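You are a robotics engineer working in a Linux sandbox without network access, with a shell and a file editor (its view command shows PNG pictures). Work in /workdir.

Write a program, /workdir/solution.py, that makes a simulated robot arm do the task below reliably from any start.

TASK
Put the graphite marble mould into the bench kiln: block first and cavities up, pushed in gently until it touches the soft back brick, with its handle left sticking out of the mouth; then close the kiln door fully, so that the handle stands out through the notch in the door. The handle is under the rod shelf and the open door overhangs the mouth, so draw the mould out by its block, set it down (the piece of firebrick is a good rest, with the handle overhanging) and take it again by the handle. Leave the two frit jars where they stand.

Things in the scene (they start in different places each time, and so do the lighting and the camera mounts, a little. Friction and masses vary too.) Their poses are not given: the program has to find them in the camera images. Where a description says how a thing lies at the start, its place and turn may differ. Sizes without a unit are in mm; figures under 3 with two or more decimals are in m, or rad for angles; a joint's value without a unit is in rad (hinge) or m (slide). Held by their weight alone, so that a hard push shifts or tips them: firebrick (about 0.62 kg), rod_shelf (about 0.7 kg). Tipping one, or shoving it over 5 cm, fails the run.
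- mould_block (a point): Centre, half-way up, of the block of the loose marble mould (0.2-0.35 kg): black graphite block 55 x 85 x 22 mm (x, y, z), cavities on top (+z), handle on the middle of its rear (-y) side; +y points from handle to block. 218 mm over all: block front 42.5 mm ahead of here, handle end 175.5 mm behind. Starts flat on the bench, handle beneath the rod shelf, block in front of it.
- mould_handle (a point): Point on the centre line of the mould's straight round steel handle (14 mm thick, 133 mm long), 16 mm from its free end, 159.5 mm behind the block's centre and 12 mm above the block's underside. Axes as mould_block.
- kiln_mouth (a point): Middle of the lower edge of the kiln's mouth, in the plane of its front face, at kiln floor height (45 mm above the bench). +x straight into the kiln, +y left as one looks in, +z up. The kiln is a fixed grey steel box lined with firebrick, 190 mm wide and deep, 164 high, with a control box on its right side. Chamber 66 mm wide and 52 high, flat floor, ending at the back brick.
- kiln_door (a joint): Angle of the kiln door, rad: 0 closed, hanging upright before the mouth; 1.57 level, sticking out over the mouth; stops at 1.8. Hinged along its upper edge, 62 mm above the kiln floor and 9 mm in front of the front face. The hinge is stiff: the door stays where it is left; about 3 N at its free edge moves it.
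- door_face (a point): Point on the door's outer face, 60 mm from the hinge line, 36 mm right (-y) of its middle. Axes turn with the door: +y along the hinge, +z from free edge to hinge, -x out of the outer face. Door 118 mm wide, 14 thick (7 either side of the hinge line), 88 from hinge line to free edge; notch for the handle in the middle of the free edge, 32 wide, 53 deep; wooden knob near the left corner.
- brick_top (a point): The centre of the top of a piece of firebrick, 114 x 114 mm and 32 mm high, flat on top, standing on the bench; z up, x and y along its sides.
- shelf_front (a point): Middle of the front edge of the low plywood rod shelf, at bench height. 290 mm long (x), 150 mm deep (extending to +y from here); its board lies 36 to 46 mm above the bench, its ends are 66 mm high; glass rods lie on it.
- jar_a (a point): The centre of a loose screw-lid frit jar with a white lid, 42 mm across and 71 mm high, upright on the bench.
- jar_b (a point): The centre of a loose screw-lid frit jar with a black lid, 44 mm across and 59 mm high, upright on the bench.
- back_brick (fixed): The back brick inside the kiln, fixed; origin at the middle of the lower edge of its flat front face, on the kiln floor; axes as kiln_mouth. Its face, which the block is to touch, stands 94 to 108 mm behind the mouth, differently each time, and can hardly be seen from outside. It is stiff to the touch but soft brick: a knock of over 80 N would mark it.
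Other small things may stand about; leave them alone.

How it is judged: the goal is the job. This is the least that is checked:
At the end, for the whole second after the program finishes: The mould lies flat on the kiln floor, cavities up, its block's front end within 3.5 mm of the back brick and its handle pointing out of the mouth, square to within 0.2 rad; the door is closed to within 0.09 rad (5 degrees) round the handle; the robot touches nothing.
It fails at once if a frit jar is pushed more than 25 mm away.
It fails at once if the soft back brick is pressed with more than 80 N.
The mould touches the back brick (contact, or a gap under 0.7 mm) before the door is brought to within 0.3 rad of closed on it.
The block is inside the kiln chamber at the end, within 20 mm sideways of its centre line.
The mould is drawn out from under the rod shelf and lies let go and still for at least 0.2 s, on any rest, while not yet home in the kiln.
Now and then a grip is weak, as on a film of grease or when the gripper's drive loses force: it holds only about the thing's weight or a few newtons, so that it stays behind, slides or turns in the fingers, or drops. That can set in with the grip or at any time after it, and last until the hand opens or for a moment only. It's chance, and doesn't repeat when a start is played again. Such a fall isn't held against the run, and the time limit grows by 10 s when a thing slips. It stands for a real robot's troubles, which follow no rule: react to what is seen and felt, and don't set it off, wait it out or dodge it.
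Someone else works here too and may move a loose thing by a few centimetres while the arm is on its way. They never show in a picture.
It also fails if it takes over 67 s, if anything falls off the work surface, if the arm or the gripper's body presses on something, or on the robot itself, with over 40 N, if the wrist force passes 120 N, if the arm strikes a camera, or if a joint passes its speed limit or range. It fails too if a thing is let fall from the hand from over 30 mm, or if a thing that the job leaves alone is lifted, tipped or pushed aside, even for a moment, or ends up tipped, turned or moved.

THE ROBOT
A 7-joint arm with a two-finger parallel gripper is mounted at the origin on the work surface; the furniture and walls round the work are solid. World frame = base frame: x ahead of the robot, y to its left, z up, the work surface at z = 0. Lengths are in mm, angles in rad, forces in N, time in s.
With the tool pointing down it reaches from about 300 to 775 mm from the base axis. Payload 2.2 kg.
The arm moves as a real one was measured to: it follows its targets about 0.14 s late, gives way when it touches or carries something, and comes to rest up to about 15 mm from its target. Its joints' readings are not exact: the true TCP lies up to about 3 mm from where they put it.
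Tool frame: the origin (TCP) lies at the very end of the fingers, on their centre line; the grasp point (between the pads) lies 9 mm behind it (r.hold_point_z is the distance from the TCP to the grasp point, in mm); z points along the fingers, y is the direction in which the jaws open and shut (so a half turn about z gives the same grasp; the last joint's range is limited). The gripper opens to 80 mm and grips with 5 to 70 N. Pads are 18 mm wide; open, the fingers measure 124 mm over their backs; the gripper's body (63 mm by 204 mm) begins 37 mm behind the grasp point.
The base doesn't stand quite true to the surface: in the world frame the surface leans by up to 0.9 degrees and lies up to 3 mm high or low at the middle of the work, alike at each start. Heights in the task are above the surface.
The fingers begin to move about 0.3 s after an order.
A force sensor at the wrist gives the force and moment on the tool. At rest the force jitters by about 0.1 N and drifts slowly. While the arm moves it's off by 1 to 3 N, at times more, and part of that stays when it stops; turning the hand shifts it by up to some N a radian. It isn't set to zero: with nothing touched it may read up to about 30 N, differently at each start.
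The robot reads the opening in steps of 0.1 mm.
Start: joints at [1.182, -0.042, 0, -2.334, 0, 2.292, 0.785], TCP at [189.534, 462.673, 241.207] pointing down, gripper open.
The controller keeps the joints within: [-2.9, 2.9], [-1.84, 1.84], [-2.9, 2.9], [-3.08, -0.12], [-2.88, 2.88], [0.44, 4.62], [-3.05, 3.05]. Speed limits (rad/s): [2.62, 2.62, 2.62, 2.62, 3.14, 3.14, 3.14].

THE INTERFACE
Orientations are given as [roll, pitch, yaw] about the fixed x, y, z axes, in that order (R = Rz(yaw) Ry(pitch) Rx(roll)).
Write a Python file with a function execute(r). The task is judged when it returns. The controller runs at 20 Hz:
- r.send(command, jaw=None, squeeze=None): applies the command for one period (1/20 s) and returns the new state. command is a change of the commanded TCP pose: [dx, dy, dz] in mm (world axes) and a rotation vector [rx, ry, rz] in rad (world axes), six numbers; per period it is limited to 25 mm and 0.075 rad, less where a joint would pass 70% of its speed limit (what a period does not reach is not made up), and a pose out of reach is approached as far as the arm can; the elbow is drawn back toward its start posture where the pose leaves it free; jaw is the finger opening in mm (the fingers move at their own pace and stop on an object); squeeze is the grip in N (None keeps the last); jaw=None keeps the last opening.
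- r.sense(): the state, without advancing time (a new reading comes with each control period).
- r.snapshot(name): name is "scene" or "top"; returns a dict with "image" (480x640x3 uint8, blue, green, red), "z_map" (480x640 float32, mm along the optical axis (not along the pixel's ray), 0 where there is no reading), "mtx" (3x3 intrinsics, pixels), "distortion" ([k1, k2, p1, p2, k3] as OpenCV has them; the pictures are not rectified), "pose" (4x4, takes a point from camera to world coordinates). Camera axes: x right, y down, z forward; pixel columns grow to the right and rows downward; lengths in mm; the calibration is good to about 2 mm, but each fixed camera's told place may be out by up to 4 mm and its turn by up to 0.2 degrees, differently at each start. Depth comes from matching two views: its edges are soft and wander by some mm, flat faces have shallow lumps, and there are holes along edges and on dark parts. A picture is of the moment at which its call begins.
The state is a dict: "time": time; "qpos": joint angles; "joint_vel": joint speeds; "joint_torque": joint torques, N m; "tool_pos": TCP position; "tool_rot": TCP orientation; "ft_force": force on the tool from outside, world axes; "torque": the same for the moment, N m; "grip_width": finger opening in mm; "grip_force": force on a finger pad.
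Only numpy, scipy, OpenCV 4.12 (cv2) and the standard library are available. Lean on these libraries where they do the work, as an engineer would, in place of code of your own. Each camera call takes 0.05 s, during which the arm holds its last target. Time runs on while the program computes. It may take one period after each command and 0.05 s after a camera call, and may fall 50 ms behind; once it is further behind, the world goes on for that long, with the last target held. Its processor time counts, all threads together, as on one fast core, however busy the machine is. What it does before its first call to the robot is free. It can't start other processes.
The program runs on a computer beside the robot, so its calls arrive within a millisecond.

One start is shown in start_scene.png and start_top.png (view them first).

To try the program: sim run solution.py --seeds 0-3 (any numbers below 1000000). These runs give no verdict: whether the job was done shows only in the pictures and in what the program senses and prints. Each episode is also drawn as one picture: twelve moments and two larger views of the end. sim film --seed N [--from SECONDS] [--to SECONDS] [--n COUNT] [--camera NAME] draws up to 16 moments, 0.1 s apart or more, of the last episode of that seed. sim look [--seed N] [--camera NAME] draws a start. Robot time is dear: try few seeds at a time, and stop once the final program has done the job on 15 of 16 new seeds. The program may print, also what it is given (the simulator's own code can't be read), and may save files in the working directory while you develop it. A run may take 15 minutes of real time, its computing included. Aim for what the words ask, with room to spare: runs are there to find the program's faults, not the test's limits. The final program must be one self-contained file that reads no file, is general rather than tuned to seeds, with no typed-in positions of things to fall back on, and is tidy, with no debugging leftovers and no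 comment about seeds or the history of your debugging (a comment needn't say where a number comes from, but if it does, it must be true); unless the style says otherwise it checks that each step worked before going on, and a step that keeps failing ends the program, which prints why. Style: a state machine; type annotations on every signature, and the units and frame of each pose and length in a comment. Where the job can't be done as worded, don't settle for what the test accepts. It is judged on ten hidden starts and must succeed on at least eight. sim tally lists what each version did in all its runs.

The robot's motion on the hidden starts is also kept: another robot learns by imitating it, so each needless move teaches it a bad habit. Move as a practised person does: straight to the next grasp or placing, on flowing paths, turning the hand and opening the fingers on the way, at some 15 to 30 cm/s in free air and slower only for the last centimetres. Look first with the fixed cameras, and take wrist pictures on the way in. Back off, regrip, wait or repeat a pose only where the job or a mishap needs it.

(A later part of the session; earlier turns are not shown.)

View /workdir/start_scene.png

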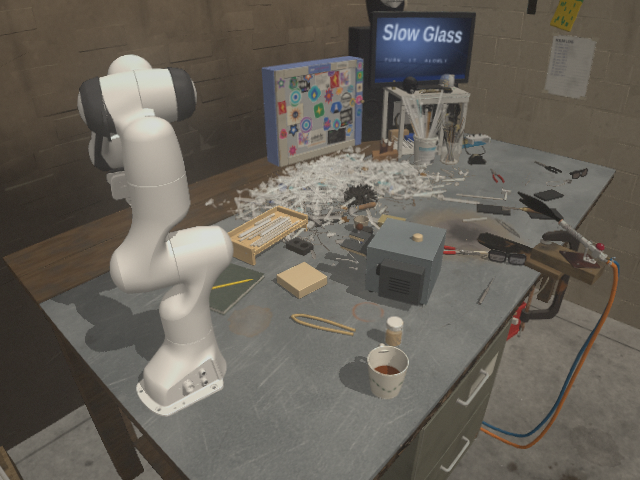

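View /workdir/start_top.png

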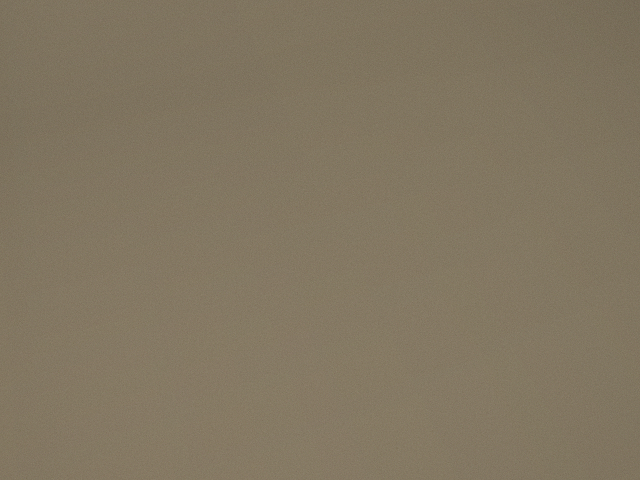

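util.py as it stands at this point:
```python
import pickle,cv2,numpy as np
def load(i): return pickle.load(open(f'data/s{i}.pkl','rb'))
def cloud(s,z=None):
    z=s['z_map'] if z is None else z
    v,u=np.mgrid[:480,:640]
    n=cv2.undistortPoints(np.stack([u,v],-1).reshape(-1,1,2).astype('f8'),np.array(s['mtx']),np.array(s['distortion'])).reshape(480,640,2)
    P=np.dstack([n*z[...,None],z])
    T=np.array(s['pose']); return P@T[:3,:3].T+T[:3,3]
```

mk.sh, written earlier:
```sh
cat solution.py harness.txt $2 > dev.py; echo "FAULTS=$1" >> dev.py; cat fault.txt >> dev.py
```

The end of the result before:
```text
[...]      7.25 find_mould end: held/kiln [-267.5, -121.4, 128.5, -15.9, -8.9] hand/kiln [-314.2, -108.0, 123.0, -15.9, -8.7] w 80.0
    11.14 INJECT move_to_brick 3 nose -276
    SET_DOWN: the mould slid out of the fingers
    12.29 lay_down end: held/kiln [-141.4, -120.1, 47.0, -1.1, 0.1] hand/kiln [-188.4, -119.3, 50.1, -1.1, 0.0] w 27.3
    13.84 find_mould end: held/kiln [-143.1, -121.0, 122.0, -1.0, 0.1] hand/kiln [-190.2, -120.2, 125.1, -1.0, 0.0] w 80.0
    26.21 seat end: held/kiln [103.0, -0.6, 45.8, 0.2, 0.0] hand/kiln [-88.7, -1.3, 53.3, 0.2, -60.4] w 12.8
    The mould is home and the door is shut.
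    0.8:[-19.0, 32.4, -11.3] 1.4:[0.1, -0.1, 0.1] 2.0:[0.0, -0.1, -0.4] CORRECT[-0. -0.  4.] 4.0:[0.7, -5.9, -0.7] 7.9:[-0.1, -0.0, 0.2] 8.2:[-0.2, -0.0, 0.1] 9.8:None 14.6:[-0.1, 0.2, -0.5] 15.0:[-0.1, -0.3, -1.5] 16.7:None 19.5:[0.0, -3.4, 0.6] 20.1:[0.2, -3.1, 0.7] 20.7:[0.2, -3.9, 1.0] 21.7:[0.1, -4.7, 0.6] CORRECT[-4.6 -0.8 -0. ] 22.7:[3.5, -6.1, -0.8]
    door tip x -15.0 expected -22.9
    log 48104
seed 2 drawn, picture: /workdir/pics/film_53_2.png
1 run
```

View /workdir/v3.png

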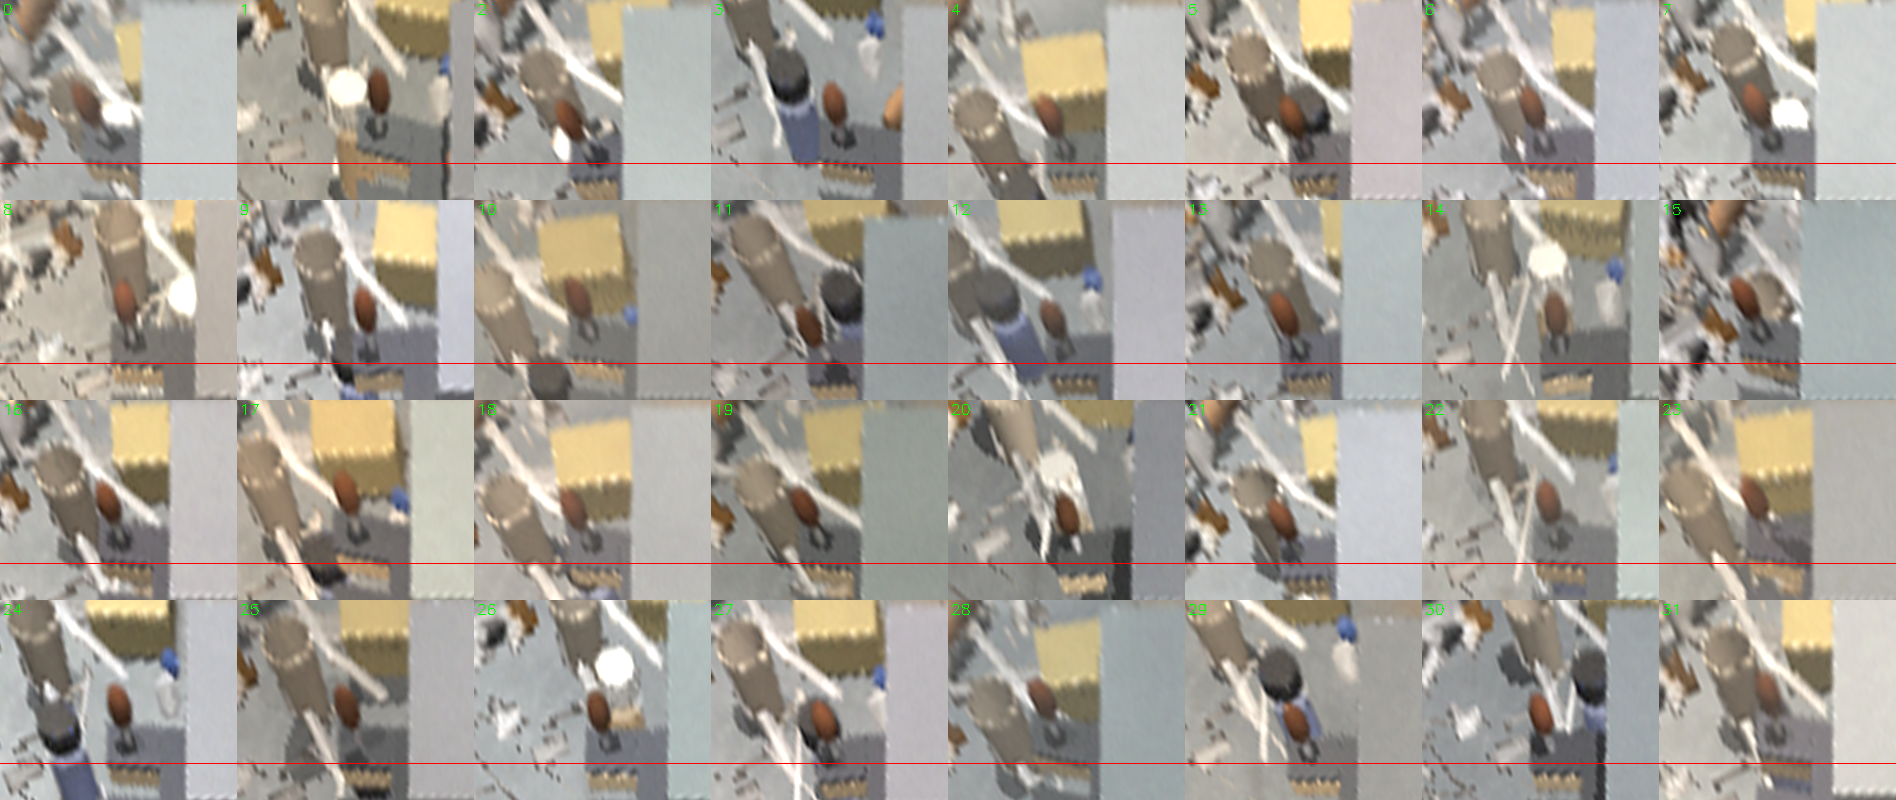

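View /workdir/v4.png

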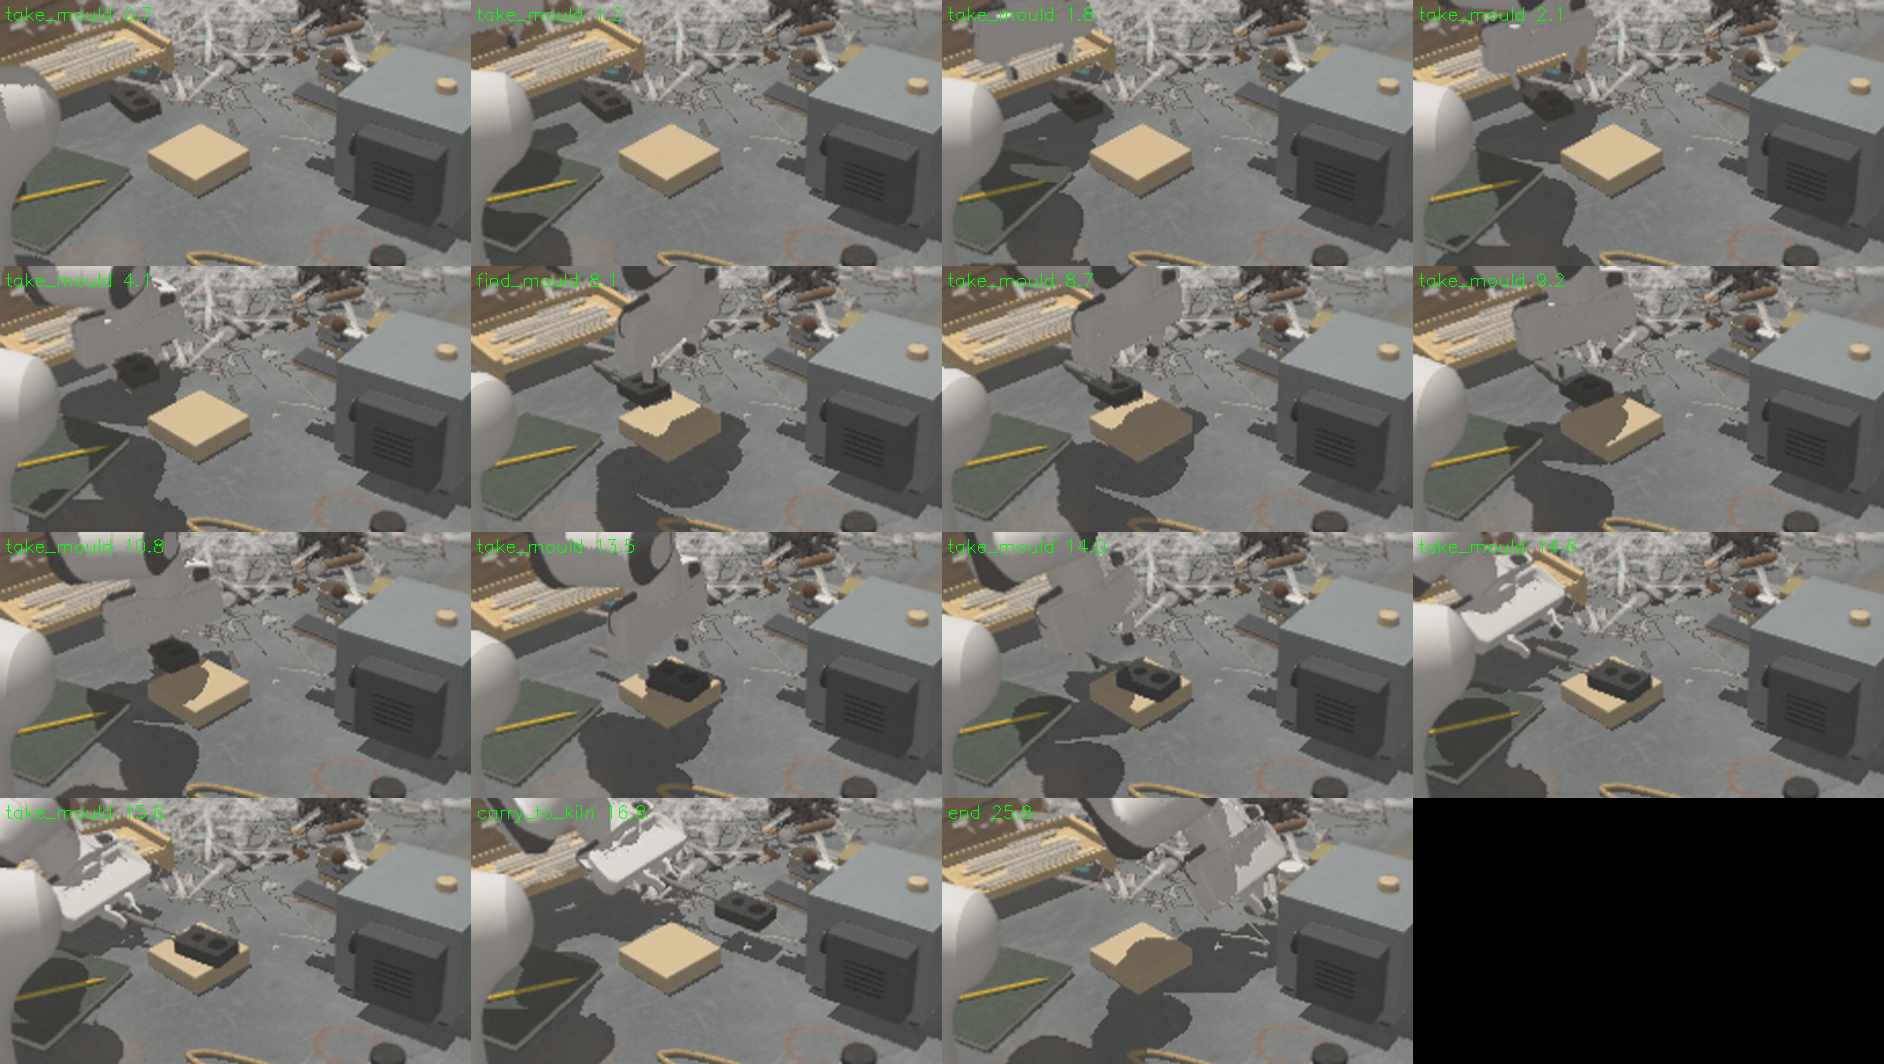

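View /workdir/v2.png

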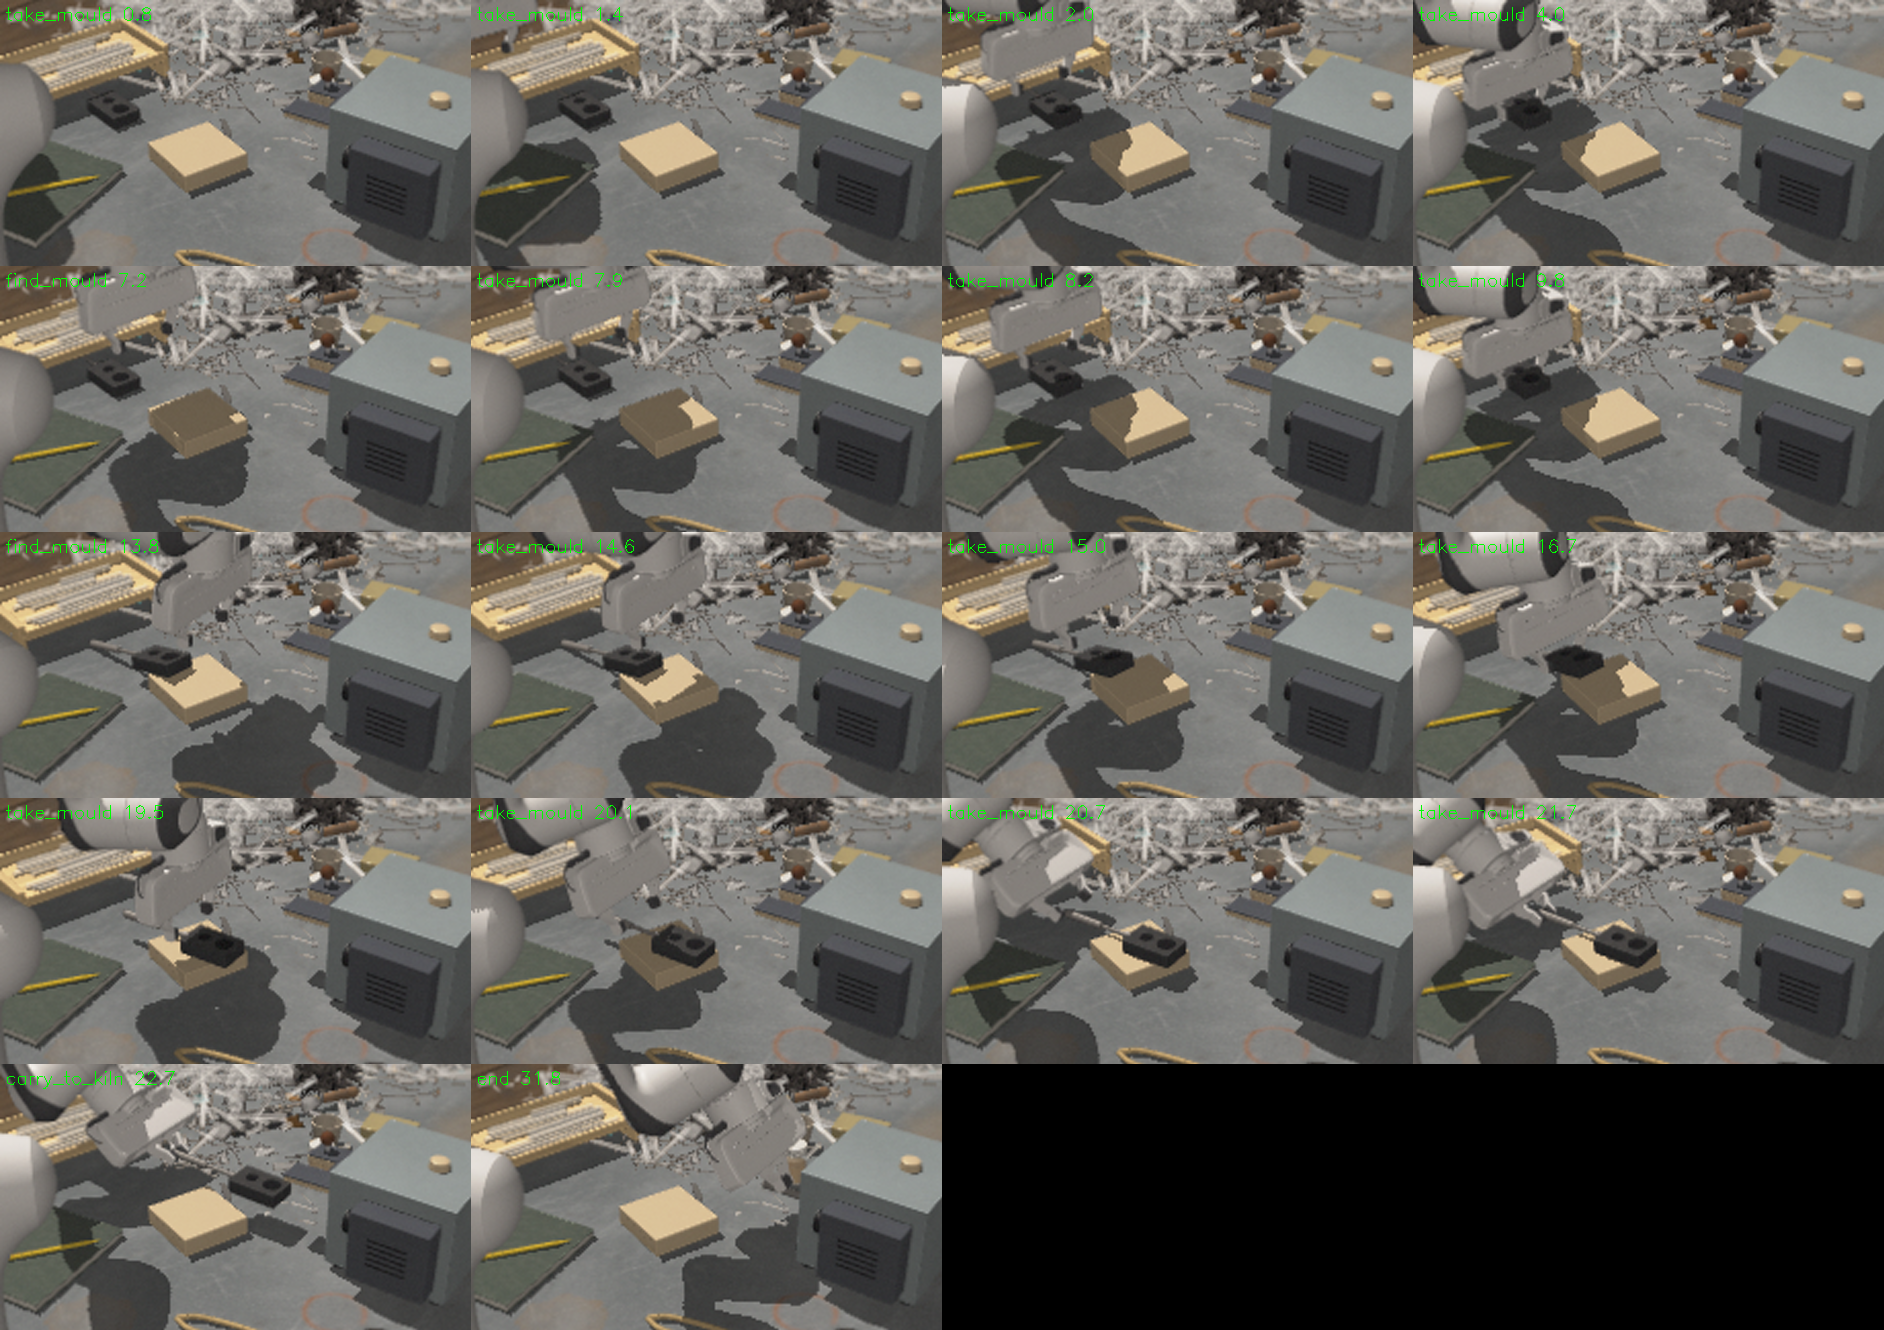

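```bash
cd /workdir; python3 - <<'E'
import cv2,numpy as np,solution as S
from util import load
o=[]
for i in (4,10,17,18,9,23,2,6,28,31,19,16):
    d=load(i);cam=S.Camera(d['scene'][:2]);v=S.View(cam,d['scene'][1]);K=v.find_kiln()
    c=cam.project(S.transform(K,[-110,70,60])).astype(int);k=8;og=c-[29,27]
    a=cv2.resize(cv2.convertScaleAbs(d['scene'][1]['image'][og[1]:og[1]+54,og[0]:og[0]+58],alpha=1.5),None,fx=k,fy=k,interpolation=cv2.INTER_CUBIC)
    for x in (-200,-150,-100):
        for y in (50,100,150):
            p=((cam.project(S.transform(K,[x,y,0]))-og+.5)*k).astype(int);cv2.circle(a,tuple(p),2,(0,0,255),-1);cv2.putText(a,f'{x},{y}',tuple(p+3),0,.35,(0,0,255))
    cv2.putText(a,str(i),(2,18),0,.7,(0,255,0));o.append(a)
cv2.imwrite('v3.png',np.vstack([np.hstack(o[j:j+4]) for j in range(0,12,4)]))
E
cat solution.py > dev.py; cat >> dev.py <<'E'
def execute(r):
    j=Job(r);a=j.arm;B=pose(*j.brick[:2,3],0,heading(j.brick));k=round((heading(j.kiln)-heading(B))/(np.pi/2));B=B@pose(yaw=k*np.pi/2);a.opening=0
    a.move(B@pose(0,0,120),260);a.move(B@pose(0,0,45),150);a.wait(.3);a.feel(B@pose(0,0,15),20,a.resisted(DOWN,5));a.correct(DOWN*(a.hand[2,3]-32))
    for lean,x,y in ((1.05,75,0),(1.05,50,-112),(1.05,50,-145),(.85,50,-112),(.85,50,-145)):
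        a.move(raised(a.hand,25),150);a.move(B@pose(x,y,55,0,-lean),200);a.wait(.5)
        hit=a.feel(B@pose(x,y,10,0,-lean),20,a.resisted(DOWN,4));print(lean,x,y,hit,'lowest body point above TCP',(32-a.hand[2,3]).round(1))
    a.move(raised(a.hand,60),150)
    for lean in (.85,.7):
        z=57-8.8*np.cos(lean);a.move(j.kiln@pose(-130,0,z+25,0,-lean),200);a.move(j.kiln@pose(-105,0,z,0,-lean),100);a.wait(.5)
        hit=a.feel(j.kiln@pose(-50,0,z,0,-lean),20,a.resisted(j.kiln[:3,0],4));print(lean,hit,'TCP',relative(j.kiln,a.hand)[:3,3].round(1))
E
sim run dev.py --seeds 1; sim film --seed 10 --from 13.5 --to 20.5 --n 8
```

View /workdir/v3.png

```text
seed 1: ran (31.82 s, 0.12 s of it while the program computed)
  peaks (forces smoothed over 0.04 s; joint_speed as a share of its limit): {'wrist_N': 8.74, 'joint_speed': 0.41}
  printed:
    1.05 75 0 True lowest body point above TCP -0.3
    1.05 50 -112 True lowest body point above TCP 8.7
    1.05 50 -145 True lowest body point above TCP 10.5
    0.85 50 -112 True lowest body point above TCP 15.3
    0.85 50 -145 True lowest body point above TCP 20.4
    0.85 False TCP [-50.6  -0.3  51.4]
    0.7 True TCP [-62.6   0.1  48. ]
seed 1 drawn, picture: /workdir/pics/film_54_1.png
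1 run
picture: /workdir/pics/part_1_10.png
```

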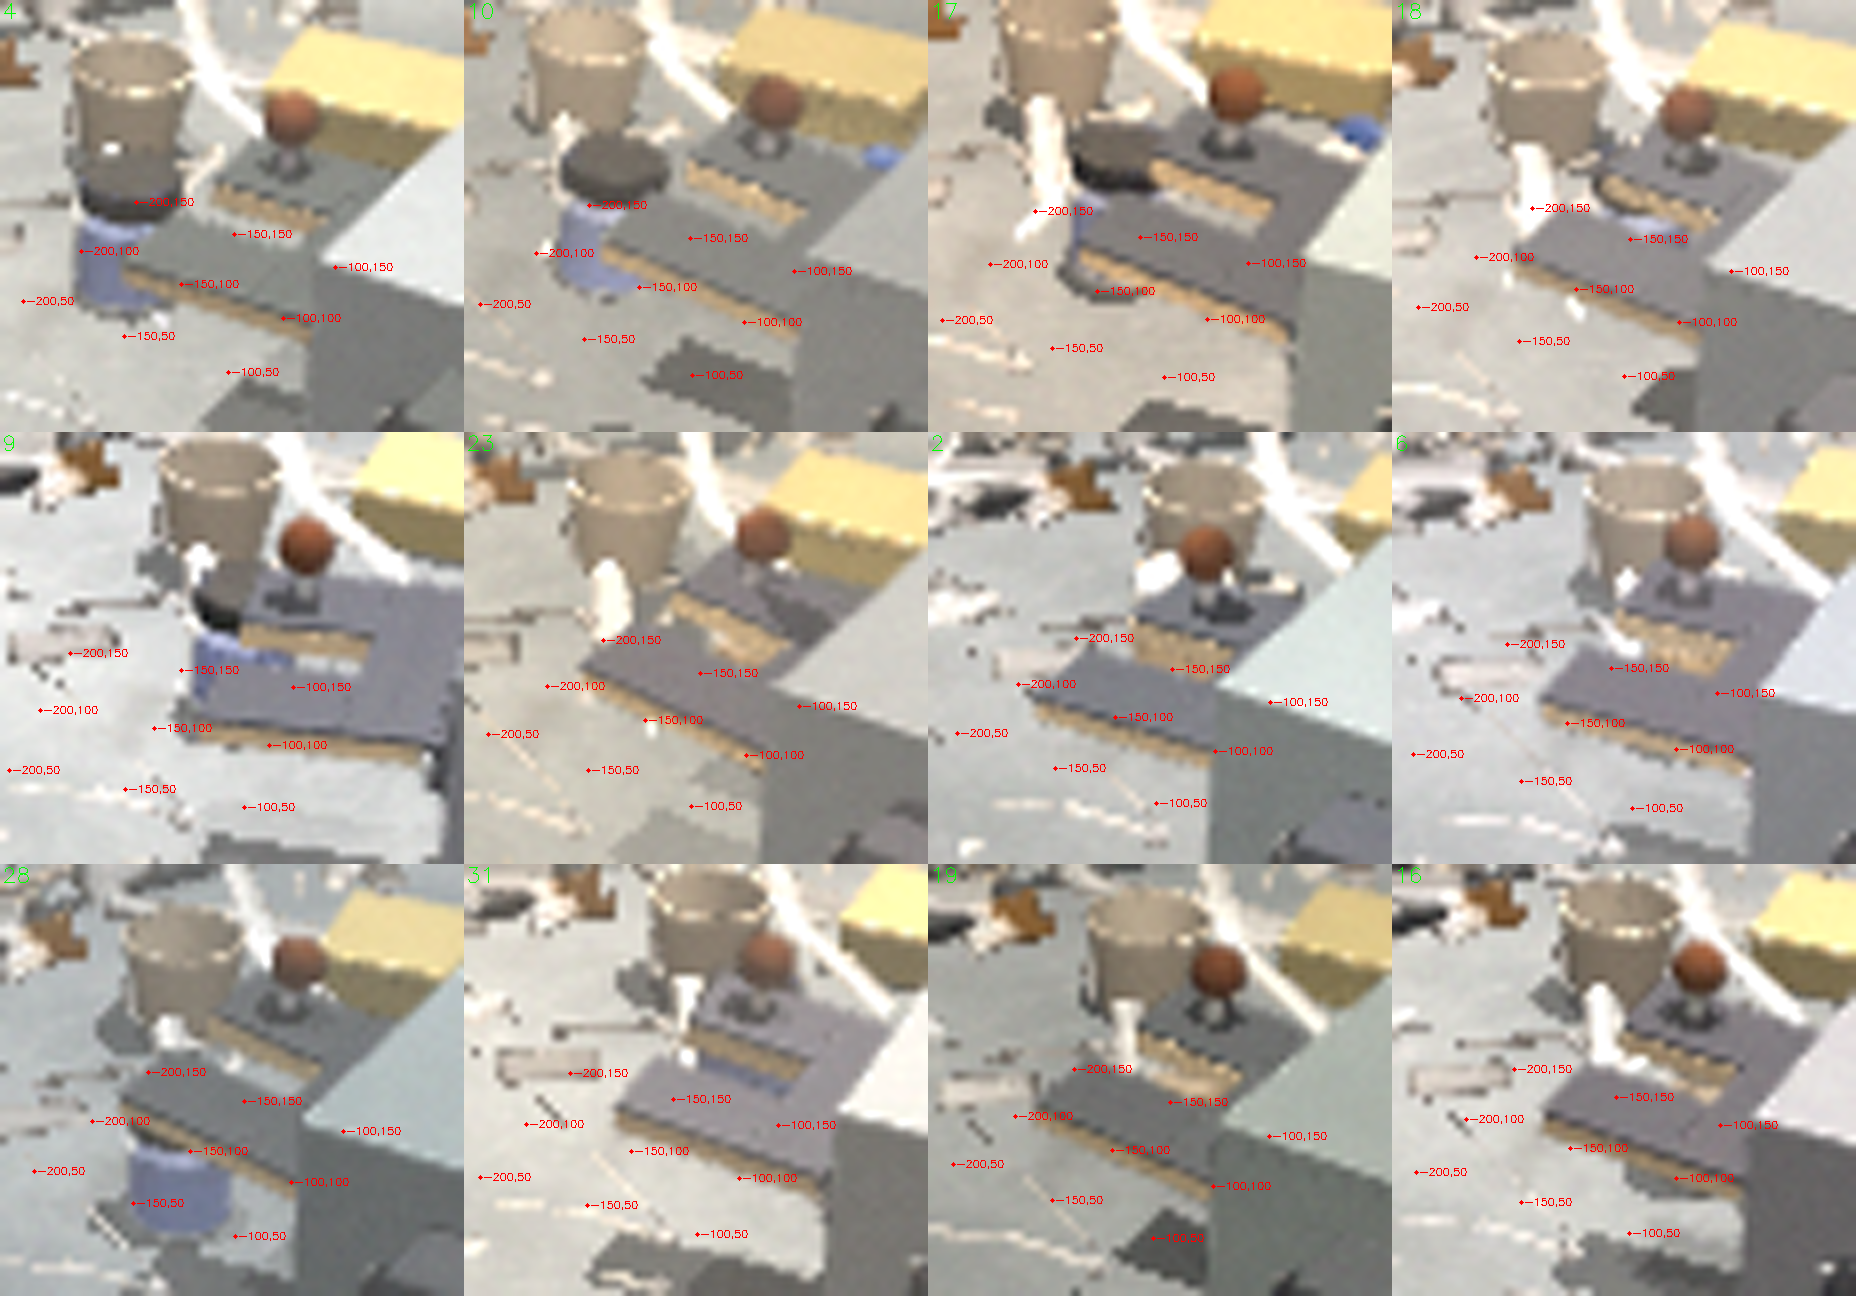

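```bash
cd /workdir && cat -n solution.py | sed -n 1,480p
```

```bash
cd /workdir && cat -n solution.py | sed -n 480,1000p
```

```bash
cd /workdir && ls; cat harness.txt; cat mk.sh; cat ed.py; cat util.py; cat tv2.py; sim tally
```

```text
     1	"""Put the marble mould into the bench kiln and close the door on it.
     2	
     3	The mould is taken by its block, drawn out from under the rod shelf and set on the
     4	firebrick, taken again by its handle and slid into the kiln up to the back brick; the
     5	fingertips then swing the door shut. Things are found in the "scene" camera: roughly by
     6	depth and colour, then finely by fitting their edges. The "top" camera's view is blocked.
     7	
     8	Units: mm, rad, s, N; moments in N m. A pose is a 4x4 matrix, in the bench frame unless
     9	its comment names another.
    10	
    11	Frames:
    12	  bench  the world frame, shifted and leant so that the bench top is z = 0.
    13	  hand   origin at the TCP, z from the fingertips to the wrist, y along the jaws' travel.
    14	  mould  origin in the middle of the block's underside, x from handle to block, z up.
    15	  kiln   origin on the bench below the middle of the mouth, x into the kiln, z up.
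    16	  brick  origin in the middle of the firebrick's underside, z up.
    17	  shelf  origin on the bench below the shelf's front edge, x out from under it, z up.
    18	"""
    19	from __future__ import annotations
    20	
    21	from collections import Counter, deque
    22	from dataclasses import dataclass
    23	from enum import Enum, auto
    24	from itertools import product
    25	from typing import Any, Callable, Sequence
    26	
    27	import cv2
    28	import numpy as np
    29	from scipy.optimize import linprog
    30	from scipy.spatial.transform import Rotation
    31	
    32	Array = np.ndarray
    33	Pose = np.ndarray
    34	
    35	# Mould (mm, mould frame).
    36	NOSE_X = 42.5
    37	BLOCK_WIDTH = 55.0
    38	BLOCK_HEIGHT = 22.0
    39	BALANCE_X = -16.0
    40	HANDLE_END_X = -175.5
    41	HANDLE_GRIP_X = -157.0
    42	HANDLE_Z = 12.0
    43	HANDLE_WIDTH = 14.0
    44	
    45	# Kiln (mm, kiln frame).
    46	KILN_SIZE = 190.0
    47	KILN_HEIGHT = 164.0
    48	CONTROL_BOX = ((53.7, -133.5, 30.0), (172.3, -95.0, 137.0))  # corners
    49	FLOOR_Z = 45.0
    50	BACK_BRICK_X = (94.0, 108.0)
    51	HINGE_X, HINGE_Z = -9.0, 107.0
    52	DOOR_LENGTH = 88.0
    53	DOOR_HALF_THICKNESS = 7.0
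    54	DOOR_STOP = 1.8  # rad
    55	
    56	# Firebrick (mm, brick frame) and the underside of the shelf's board (mm above the bench).
    57	BRICK_HALF = 57.0
    58	BRICK_HEIGHT = 32.0
    59	BOARD_Z = 36.0
    60	
    61	# Hand (mm, hand frame).
    62	PAD_Z = 8.8
    63	BODY_Z = 46.0
    64	BODY_HALF_X, BODY_HALF_Y = 31.5, 102.0
    65	SENSOR_Z = 219.0  # the point about which the wrist sensor gives moments
    66	FULL_OPENING = 80.0
    67	SQUEEZE = 70.0  # N
    68	
    69	# Speeds of the TCP (mm/s).
    70	TRAVEL, NEAR, SLOW, TOUCH = 260.0, 150.0, 65.0, 25.0
    71	PERIOD = 0.05  # s
    72	DOWN = np.array([0.0, 0.0, -1.0])
    73	
    74	
    75	class Failure(Exception):
    76	    """The job cannot go on."""
    77	
    78	
    79	class Mishap(Exception):
    80	    """The mould slipped or the hand ran into something: let go and look again."""
    81	
    82	
    83	# ---------------------------------------------------------------------------- geometry
    84	
    85	def pose(x: float = 0.0, y: float = 0.0, z: float = 0.0, yaw: float = 0.0,
    86	         pitch: float = 0.0) -> Pose:
    87	    """The pose at (x, y, z) mm, turned by yaw and then dipped by pitch (x axis down)."""
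    88	    cy, sy, cp, sp = np.cos(yaw), np.sin(yaw), np.cos(pitch), np.sin(pitch)
    89	    return np.array([[cy * cp, -sy, cy * sp, x], [sy * cp, cy, sy * sp, y],
    90	                     [-sp, 0.0, cp, z], [0.0, 0.0, 0.0, 1.0]])
    91	
    92	
    93	def coordinates(frame: Pose) -> Array:
    94	    """The arguments of pose() for a frame; any roll is dropped."""
    95	    return np.r_[frame[:3, 3], np.arctan2(-frame[0, 1], frame[1, 1]),
    96	                 np.arctan2(-frame[2, 0], frame[2, 2])]
    97	
    98	
    99	def heading(frame: Pose) -> float:
   100	    """A frame's yaw (rad)."""
   101	    return float(coordinates(frame)[3])
   102	
   103	
   104	def relative(frame: Pose, other: Pose) -> Pose:
   105	    """The pose of other in frame."""
   106	    return np.linalg.inv(frame) @ other
   107	
   108	
   109	def transform(frame: Pose, points: Array | Sequence[float]) -> Array:
   110	    """Points (mm) given in frame, in the frame's parent."""
   111	    return np.asarray(points) @ frame[:3, :3].T + frame[:3, 3]
   112	
   113	
   114	def raised(frame: Pose, height: float) -> Pose:
   115	    """The pose moved straight up by height (mm)."""
   116	    return pose(z=height) @ frame
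   117	
   118	
   119	def difference(to: Pose, start: Pose) -> Array:
   120	    """Shift (mm) and rotation vector (rad) from start to the other pose, parent axes."""
   121	    turn = Rotation.from_matrix(to[:3, :3] @ start[:3, :3].T).as_rotvec()
   122	    return np.r_[to[:3, 3] - start[:3, 3], turn]
   123	
   124	
   125	@dataclass
   126	class Box:
   127	    """A solid box between two corners (mm) given in its frame."""
   128	    frame: Pose
   129	    low: Sequence[float]
   130	    high: Sequence[float]
   131	
   132	    def distance(self, points: Array) -> Array:
   133	        """Distance (mm) of bench-frame points from the box, 0 inside it."""
   134	        local = transform(np.linalg.inv(self.frame), points)
   135	        return np.linalg.norm(local - np.clip(local, self.low, self.high), axis=-1)
   136	
   137	
   138	def brick_box(brick: Pose) -> Box:
   139	    """The firebrick as a solid."""
   140	    return Box(brick, (-BRICK_HALF, -BRICK_HALF, 0), (BRICK_HALF, BRICK_HALF, BRICK_HEIGHT))
   141	
   142	
   143	# Points on the mould's underside and on the gripper's body and wrist (mm, own frames).
   144	UNDERSIDE = np.array([*product(np.linspace(-NOSE_X, NOSE_X, 9), np.linspace(-27.5, 27.5, 7), [0]),
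   145	                      *product(np.linspace(HANDLE_END_X, -103, 9), [0], [5]),
   146	                      *product(np.linspace(-95, -50, 6), [0], [8.5])])
   147	BODY = np.array([*product((-BODY_HALF_X, 0, BODY_HALF_X),
   148	                          np.linspace(-BODY_HALF_Y, BODY_HALF_Y, 13), (BODY_Z, 70, 110)),
   149	                 *product((-45, 45), (-30, 30), (135, 200, 270))])
   150	
   151	
   152	def finger_points(opening: float) -> Array:
   153	    """Points on the fingers at an opening (mm, hand frame)."""
   154	    return np.array([(x, side * (opening / 2 + thick), z) for x in (-9, 9) for side in (-1, 1)
   155	                     for thick, z in ((0, 0), (8, 0), (15, 23), (22, BODY_Z))])
   156	
   157	
   158	def resting_pose(mould: Pose, brick: Pose) -> Pose:
   159	    """How the mould comes to lie on bench and brick when let down straight from a pose."""
   160	    x, y, _, yaw, _ = coordinates(mould)
   161	    level = pose(x, y, 0.0, yaw)
   162	    plan_view = transform(level, UNDERSIDE * [1, 1, 0] + [0, 0, 1])
   163	    ground = BRICK_HEIGHT * (brick_box(brick).distance(plan_view) == 0)
   164	    rows = np.c_[np.ones(len(UNDERSIDE)), UNDERSIDE[:, :2]]
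   165	    height, rise_x, rise_y = linprog([1, BALANCE_X, 0], -rows, UNDERSIDE[:, 2] - ground,
   166	                                     bounds=[(None, None), (-0.7, 0.7), (-0.7, 0.7)]).x
   167	    rest = pose(x, y, height, yaw, -np.arcsin(rise_x))
   168	    rest[:3, :3] = rest[:3, :3] @ Rotation.from_euler("x", np.arcsin(rise_y)).as_matrix()
   169	    return rest
   170	
   171	
   172	# ------------------------------------------------------------------------------ vision
   173	# An edge model is an array of short pieces. Each has five rows in the thing's frame: its
   174	# two ends (mm), the normals of the two faces that meet there, and a direction inwards.
   175	
   176	def box_edges(low: Sequence[float], high: Sequence[float], piece: float,
   177	              lowest: bool = True) -> Array:
   178	    """Edge model of a box between two corners, with or without its lowest edges.
   179	
   180	    The pieces are about piece (mm) long.
   181	    """
   182	    corners, axes, pieces = np.array([low, high], float), np.eye(3), []
   183	    for along, first, second in product(range(3), (0, 1), (0, 1)):
   184	        i, j = (along + 1) % 3, (along + 2) % 3
   185	        length = corners[1, along] - corners[0, along]
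   186	        start = (axes[along] * corners[0, along] + axes[i] * corners[first, i]
   187	                 + axes[j] * corners[second, j])
   188	        normals = axes[i] * (2 * first - 1), axes[j] * (2 * second - 1)
   189	        cuts = start + np.outer(np.linspace(0.06, 0.94, max(round(length / piece), 1) + 1),
   190	                                axes[along] * length)
   191	        pieces += [[a, b, *normals, -sum(normals)] for a, b in zip(cuts, cuts[1:])]
   192	    return np.array([edge for edge in pieces if lowest or edge[1][2] > low[2]])
   193	
   194	
   195	def cavity_edges(x: float, radius: float) -> Array:
   196	    """Edge model of a round cavity at x on the block's top (mm, mould frame)."""
   197	    centre, up = np.array([x, 0, BLOCK_HEIGHT]), np.array([0.0, 0.0, 1.0])
   198	    angles = np.linspace(0, 2 * np.pi, 9)
   199	    rim = centre + radius * np.c_[np.cos(angles), np.sin(angles), 0 * angles]
   200	    return np.array([[a, b, up, up, (centre - (a + b) / 2) / radius]
   201	                     for a, b in zip(rim, rim[1:])])
   202	
   203	
   204	BLOCK_EDGES = np.concatenate([
   205	    box_edges((-NOSE_X, -BLOCK_WIDTH / 2, 0), (NOSE_X, BLOCK_WIDTH / 2, BLOCK_HEIGHT), 14),
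   206	    cavity_edges(21.5, 14.5), cavity_edges(-15.0, 10.5)])
   207	BRICK_EDGES = box_edges((-BRICK_HALF, -BRICK_HALF, 0), (BRICK_HALF, BRICK_HALF, BRICK_HEIGHT), 20)
   208	CASE_EDGES = box_edges((0, -KILN_SIZE / 2, 6), (KILN_SIZE, KILN_SIZE / 2, KILN_HEIGHT), 24, False)
   209	KILN_EDGES = np.concatenate([CASE_EDGES, box_edges(*CONTROL_BOX, 24, False)])
   210	KILN_TOP = np.array([KILN_SIZE / 2, 0.0, KILN_HEIGHT])  # mm, kiln frame
   211	BLOCK_CENTRE = np.array([0.0, 0.0, BLOCK_HEIGHT / 2])  # mm, mould frame
   212	GOOD_FIT = 0.5  # least share of a model's edges that must be found
   213	GOOD_MATCH = 0.5  # least score of the block's light and dark pattern
   214	
   215	
   216	class Camera:
   217	    """The scene camera, placed in the bench frame by a plane fit to its depth maps."""
   218	
   219	    def __init__(self, shots: Sequence[dict[str, Any]]) -> None:
   220	        self.matrix = np.array(shots[0]["mtx"], float)
   221	        self.distortion = np.array(shots[0]["distortion"], float)
   222	        rows, columns = shots[0]["z_map"].shape
   223	        self.pixels = np.dstack(np.meshgrid(np.arange(0, columns, 2), np.arange(0, rows, 2)))
   224	        self.rays = self.unproject(self.pixels).reshape(rows // 2, columns // 2, 3)
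   225	        self.pose = np.array(shots[0]["pose"], float)  # world frame until the bench is known
   226	        self.bench = self.fit_bench(np.array([self.cloud(shot["z_map"]) for shot in shots]))
   227	        self.pose = relative(self.bench, self.pose)
   228	        self.inverse = np.linalg.inv(self.pose)
   229	        self.eye = self.pose[:3, 3]
   230	
   231	    @staticmethod
   232	    def fit_bench(points: Array) -> Pose:
   233	        """The bench frame in the world frame, from points (mm, world frame)."""
   234	        points = points[within_reach(points) & (abs(points[..., 2]) < 25)]
   235	        if len(points) < 1000:
   236	            raise Failure("the bench is not in view")
   237	        rows = np.c_[points[:, :2], np.ones(len(points))]
   238	        plane = np.array([0.0, 0.0, np.median(points[:, 2])])
   239	        for band in (15, 10, 7, 5, 5, 5, 5):
   240	            weight = np.clip(1 - ((points[:, 2] - rows @ plane) / band) ** 2, 0, 1) ** 2
   241	            plane = np.linalg.solve(rows.T * weight @ rows, rows.T * weight @ points[:, 2])
   242	        bench = pose(z=plane[2])
   243	        bench[:3, :3] = Rotation.from_rotvec([plane[1], -plane[0], 0]).as_matrix()
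   244	        return bench
   245	
   246	    def unproject(self, pixels: Array) -> Array:
   247	        """Rays (camera frame, z = 1) through pixels."""
   248	        flat = np.asarray(pixels, float).reshape(-1, 1, 2)
   249	        rays = cv2.undistortPoints(flat, self.matrix, self.distortion)[:, 0]
   250	        return np.c_[rays, np.ones(len(rays))]
   251	
   252	    def project(self, points: Array) -> Array:
   253	        """Pixels of points (mm, bench frame)."""
   254	        seen = transform(self.inverse, points).reshape(-1, 3)
   255	        pixels = cv2.projectPoints(seen, np.zeros(3), np.zeros(3), self.matrix, self.distortion)[0]
   256	        return pixels.reshape(*points.shape[:-1], 2)
   257	
   258	    def cloud(self, depth: Array) -> Array:
   259	        """Points (mm) of every second row and column of a depth map, NaN at its holes."""
   260	        depth = depth[::2, ::2, None]
   261	        return transform(self.pose, self.rays * np.where(depth > 0, depth, np.nan))
   262	
   263	    def at_height(self, pixels: Array, z: float) -> Array:
   264	        """Where the rays through pixels pass the height z (mm, bench frame)."""
   265	        rays = self.unproject(pixels) @ self.pose[:3, :3].T
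   266	        return self.eye + rays * (z - self.eye[2]) / rays[:, 2:]
   267	
   268	
   269	def within_reach(points: Array, limit: float = 820.0) -> Array:
   270	    """Which points (mm, bench or world frame) lie before the base, up to limit (mm) away."""
   271	    radius = np.hypot(points[..., 0], points[..., 1])
   272	    return (points[..., 0] > 0) & (radius > 250) & (radius < limit)
   273	
   274	
   275	def largest_blob(mask: Array) -> Array:
   276	    """The largest connected part of a mask, thin parts removed; it may be empty."""
   277	    solid = cv2.morphologyEx(mask.astype(np.uint8), cv2.MORPH_OPEN, np.ones((5, 5), np.uint8))
   278	    count, labels, stats, _ = cv2.connectedComponentsWithStats(solid)
   279	    return labels == (1 + np.argmax(stats[1:, cv2.CC_STAT_AREA]) if count > 1 else -1)
   280	
   281	
   282	def required(found: Pose | None, thing: str) -> Pose:
   283	    """A pose without which the job cannot go on."""
   284	    if found is None:
   285	        raise Failure(f"cannot find the {thing}")
   286	    return found
   287	
   288	
   289	class View:
   290	    """One picture, and the ways of finding things in it."""
   291	
   292	    def __init__(self, camera: Camera, shot: dict[str, Any]) -> None:
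   293	        self.camera = camera
   294	        self.depth = shot["z_map"]
   295	        self.colour = shot["image"].astype(np.float32)
   296	        self.shade = np.log(cv2.cvtColor(self.colour, cv2.COLOR_BGR2GRAY) + 8)
   297	
   298	    def visible(self, model: Array, frame: Pose) -> tuple[Array, Array]:
   299	        """The pieces of a model that face the camera, and which show both their faces."""
   300	        sight = transform(np.linalg.inv(frame), self.camera.eye)
   301	        facing = model[:, 2:4] @ (sight / np.linalg.norm(sight)) > 0.1
   302	        seen = facing.any(axis=1)
   303	        return model[seen], facing[seen].all(axis=1)
   304	
   305	    def across(self, pieces: Array, frame: Pose) -> tuple[Array, Array]:
   306	        """Five pixels along each piece, and its unit normal in the picture."""
   307	        share = np.linspace(0.1, 0.9, 5)[:, None]
   308	        ends = self.camera.project(transform(frame, pieces[:, :2]))
   309	        normal = (ends[:, 1] - ends[:, 0]) @ np.array([[0.0, 1.0], [-1.0, 0.0]])
   310	        return (ends[:, :1] * (1 - share) + ends[:, 1:] * share,
   311	                normal / np.linalg.norm(normal, axis=1, keepdims=True))
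   312	
   313	    def nearest_edges(self, pixels: Array, normal: Array, reach: float) -> tuple[Array, Array]:
   314	        """Offset (pixels, along the normal) and weight of the colour edge near each piece."""
   315	        steps = np.arange(-reach - 1, reach + 1.01, 0.25)
   316	        probes = pixels[:, :, None] + steps[:, None] * normal[:, None, None]
   317	        colours = cv2.remap(self.colour, probes.reshape(len(pixels), -1, 2).astype(np.float32),
   318	                            None, cv2.INTER_LINEAR)
   319	        profile = colours.reshape(*probes.shape[:3], 3).mean(axis=1)
   320	        slope = np.linalg.norm(profile[:, 6:] - profile[:, :-6], axis=2)
   321	        before, here, after, steps = slope[:, :-2], slope[:, 1:-1], slope[:, 2:], steps[4:-4]
   322	        merit = (here >= np.maximum(before, after)) * np.sqrt(here) * np.exp(-(steps / reach) ** 2)
   323	        best = np.arange(len(pixels)), merit.argmax(axis=1)
   324	        bend = np.minimum(before[best] - 2 * here[best] + after[best], -1e-3)
   325	        offset = steps[best[1]] + np.clip((before[best] - after[best]) / bend / 8, -0.25, 0.25)
   326	        return offset, (merit[best] > 0) * here[best] ** 2 / (here[best] ** 2 + 64)
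   327	
   328	    def fit(self, model: Array, frame: Pose, reaches: Sequence[float]) -> tuple[Pose, float]:
   329	        """Slide and turn a model in its own plane onto the picture's edges.
   330	
   331	        Each round searches as far as its reach (pixels). Returns the pose and the share
   332	        of the edges that were found.
   333	        """
   334	        pieces, _ = self.visible(model, frame)
   335	        units = np.array([1.0, 1.0, 0.01])  # mm, mm, rad
   336	        nudges = [pose(x=units[0]), pose(y=units[1]), pose(yaw=units[2])]
   337	        for reach in reaches:
   338	            pixels, normal = self.across(pieces, frame)
   339	            offset, strength = self.nearest_edges(pixels, normal, reach)
   340	            jacobian = np.transpose([
   341	                np.sum((self.across(pieces, frame @ nudge)[0] - pixels)[:, 2] * normal, axis=1)
   342	                for nudge in nudges])
   343	            miss = offset
   344	            for scale in reach / np.array([1, 2, 3, 3]):
   345	                weighted = jacobian.T * strength / (1 + (miss / scale) ** 2) ** 2
   346	                step = np.linalg.solve(weighted @ jacobian + 1e-3 * np.eye(3), weighted @ offset)
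   347	                miss = offset - jacobian @ step
   348	            x, y, yaw = step * units
   349	            frame = frame @ pose(x, y, 0.0, yaw)
   350	        return frame, float(np.mean(strength * np.exp(-(miss / 0.7) ** 2)))
   351	
   352	    @staticmethod
   353	    def patches(image: Array, pixels: Array, radius: int) -> Array:
   354	        """The squares of an image that reach radius pixels round each of some pixels."""
   355	        size = 2 * radius + 1
   356	        return np.array([cv2.getRectSubPix(image, (size, size), tuple(pixel)) for pixel in pixels])
   357	
   358	    def best_shift(self, frame: Pose, centre: Array, scores: Array) -> tuple[Pose, float]:
   359	        """A thing moved level so that its centre (mm, own frame) has the best pixel score."""
   360	        _, score, _, pixel = cv2.minMaxLoc(scores)
   361	        centre = transform(frame, centre)
   362	        pixel = self.camera.project(centre) + pixel - len(scores) // 2
   363	        return pose(*self.camera.at_height(pixel, centre[2])[0] - centre) @ frame, score
   364	
   365	    def match_kiln(self, kiln: Pose, radius: int) -> tuple[Pose, float]:
   366	        """Shift the kiln by up to radius pixels to where most of its edges part two colours."""
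   367	        pixels, normal = self.across(self.visible(CASE_EDGES, kiln)[0], kiln)
   368	        near, far = (self.patches(self.colour, pixels[:, 2] + way * normal, radius)
   369	                     for way in (1.3, -1.3))
   370	        scores = np.minimum(abs(near - far).sum(axis=3) / 25, 1).mean(axis=0)
   371	        return self.best_shift(kiln, KILN_TOP, scores)
   372	
   373	    def match_block(self, mould: Pose, radius: int) -> tuple[Pose, float]:
   374	        """Shift the block by up to radius pixels onto its pattern; the score is -1 to 1.
   375	
   376	        It is darker than its surroundings, and its sides and cavities than its top.
   377	        """
   378	        pieces, both_faces = self.visible(BLOCK_EDGES, mould)
   379	        crease = both_faces & (np.sum(pieces[:, 2] * pieces[:, 3], axis=1) == 0)
   380	        darker = np.where(crease[:, None], DOWN, pieces[:, 4])
   381	        pixels, normal = self.across(pieces, mould)
   382	        inside = self.camera.project(transform(mould, pieces[:, :2].mean(axis=1) + darker))
   383	        side = np.sum((inside - pixels[:, 2]) * normal, axis=1)
   384	        probe = np.sign(side)[:, None] * normal
   385	        dark, light = (self.patches(self.shade, pixels[:, 2] + way * probe, radius)
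   386	                       for way in (1.3, -1.3))
   387	        full = np.where(both_faces, 0.15, 0.4)[:, None, None]
   388	        scores = np.clip((light - dark) / full, -1, 1)[abs(side) > 0.02].mean(axis=0)
   389	        return self.best_shift(mould, BLOCK_CENTRE, scores)
   390	
   391	    def mould_near(self, guess: Pose, radius: int, turn: float) -> Pose | None:
   392	        """The mould within radius pixels and turn rad of a guess, at the guess's height."""
   393	        turns = np.linspace(-turn, turn, 2 * round(turn / 0.13) + 1)
   394	        mould, score = max((self.match_block(guess @ pose(yaw=yaw), radius) for yaw in turns),
   395	                           key=lambda match: match[1])
   396	        if score < GOOD_MATCH:
   397	            return None
   398	        mould, share = self.fit(BLOCK_EDGES, mould, (2, 1.5, 1.5))
   399	        return mould if share > GOOD_FIT else None
   400	
   401	    def find_mould(self, region: Box, brick: Pose) -> Pose | None:
   402	        """The mould lying on bench or brick, its block in a region, up to 1 rad off its yaw."""
   403	        camera, points = self.camera, self.camera.cloud(self.depth)
   404	        dark = (cv2.blur(self.shade, (41, 31)) - cv2.blur(self.shade, (15, 9)))[::2, ::2].copy()
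   405	        spots = (dark == cv2.dilate(dark, np.ones((7, 7), np.uint8))) & ~(points[..., 2] > 75)
   406	        places = camera.at_height(camera.pixels[spots], BLOCK_CENTRE[2])[np.argsort(-dark[spots])]
   407	        guesses = [pose(x, y, 0.0, heading(region.frame) + turn)
   408	                   for x, y, _ in places[region.distance(places) == 0][:8]
   409	                   for turn in np.linspace(-0.9, 0.9, 9)]
   410	        flat, score = max((self.match_block(guess, 9) for guess in guesses),
   411	                          key=lambda match: match[1], default=(None, 0.0))
   412	        if score < GOOD_MATCH - 0.1:
   413	            return None
   414	        # One view leaves the height open: try the ways it can rest along the line of sight.
   415	        pixel = camera.project(transform(flat, BLOCK_CENTRE))
   416	        u, v = np.rint(pixel / 2).astype(int)
   417	        sensed = np.nanmax(np.r_[points[v - 1:v + 2, u - 1:u + 2, 2].ravel(), 0.0])
   418	        found, best = None, 0.0
   419	        for height in np.arange(0.0, 37.0, 4.0):
   420	            x, y, _ = camera.at_height(pixel, height + BLOCK_CENTRE[2])[0]
   421	            rest = resting_pose(pose(x, y, 0.0, heading(flat)), brick)
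   422	            if abs(rest[2, 3] - height) < 4:
   423	                rest, score = max((self.match_block(rest @ pose(yaw=turn), 3)
   424	                                   for turn in (-0.3, -0.15, 0, 0.15, 0.3)), key=lambda m: m[1])
   425	                rest, share = self.fit(BLOCK_EDGES, rest, (2, 1.5, 1.5))
   426	                merit = share + score - abs(rest[2, 3] + 20 - sensed) / 150
   427	                if share > GOOD_FIT and score > GOOD_MATCH and merit > best:
   428	                    found, best = rest, merit
   429	        return found
   430	
   431	    def find_kiln(self) -> Pose | None:
   432	        """The kiln, by its top; the mouth is on the side from which the door sticks out."""
   433	        points = self.camera.cloud(self.depth)
   434	        level = within_reach(points, 950) & (abs(points[..., 2] - KILN_HEIGHT) < 12)
   435	        top = largest_blob(level)
   436	        if not top.any():
   437	            return None
   438	        x, y, _ = self.camera.at_height(self.camera.pixels[top], KILN_HEIGHT).mean(axis=0)
   439	        to_mouth = pose(-KILN_SIZE / 2)
   440	        kiln, _ = max((self.match_kiln(pose(x, y, 0.0, yaw) @ to_mouth, 12)
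   441	                       for yaw in np.radians(np.arange(0, 90, 4))), key=lambda match: match[1])
   442	        sides = [kiln @ pose(KILN_SIZE / 2, yaw=k * np.pi / 2) @ to_mouth for k in range(4)]
   443	        high = points[abs(points[..., 2] - 115) < 25]
   444	        kiln = max(sides, key=lambda side: np.sum(
   445	            Box(side, (-105, -65, 90), (-55, 65, 140)).distance(high) == 0))
   446	        kiln, share = self.fit(KILN_EDGES, kiln, (3, 2, 1.5, 1.5))
   447	        return kiln if share > GOOD_FIT - 0.1 else None
   448	
   449	    def tan(self) -> Array:
   450	        """Which pixels have the colour of firebrick or plywood, in light or in shade."""
   451	        blue, green, red = cv2.split(self.colour)
   452	        return (red > 1.25 * blue) & (green > 1.12 * blue) & (red > 0.97 * green) & (red > 55)
   453	
   454	    def find_brick(self) -> Pose | None:
   455	        """The firebrick: a low tan slab."""
   456	        points = self.camera.cloud(self.depth)
   457	        low = within_reach(points) & (abs(points[..., 2] - 25) < 17)
   458	        slab = largest_blob(low & self.tan()[::2, ::2])
   459	        if not slab.any():
   460	            return None
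   461	        x, y, _ = self.camera.at_height(self.camera.pixels[slab], 24.0).mean(axis=0)
   462	        brick, share = max((self.fit(BRICK_EDGES, pose(x, y, 0.0, yaw), (4, 3, 2, 1.5))
   463	                            for yaw in np.arange(4) * np.pi / 8), key=lambda fit: fit[1])
   464	        return brick if share > GOOD_FIT else None
   465	
   466	    def brick_again(self, last: Pose) -> Pose:
   467	        """The firebrick, which is taken to stand where it last did unless seen elsewhere."""
   468	        brick, share = self.fit(BRICK_EDGES, last, (2, 1.5))
   469	        if share > GOOD_FIT:
   470	            return brick
   471	        brick = self.find_brick()
   472	        return last if brick is None else brick
   473	
   474	    def find_shelf(self, brick: Pose) -> Pose | None:
   475	        """The shelf, by the lower edge of its board: the longest straight lower outline."""
   476	        points = self.camera.cloud(self.depth)
   477	        high = within_reach(points, 880) & (abs(points[..., 2] - 56) < 20)
   478	        high &= brick_box(brick).distance(points) > 30
   479	        board = largest_blob(high).astype(np.uint8)
   480	        board = cv2.dilate(cv2.resize(board, None, fx=2, fy=2), np.ones((9, 9), np.uint8))
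```

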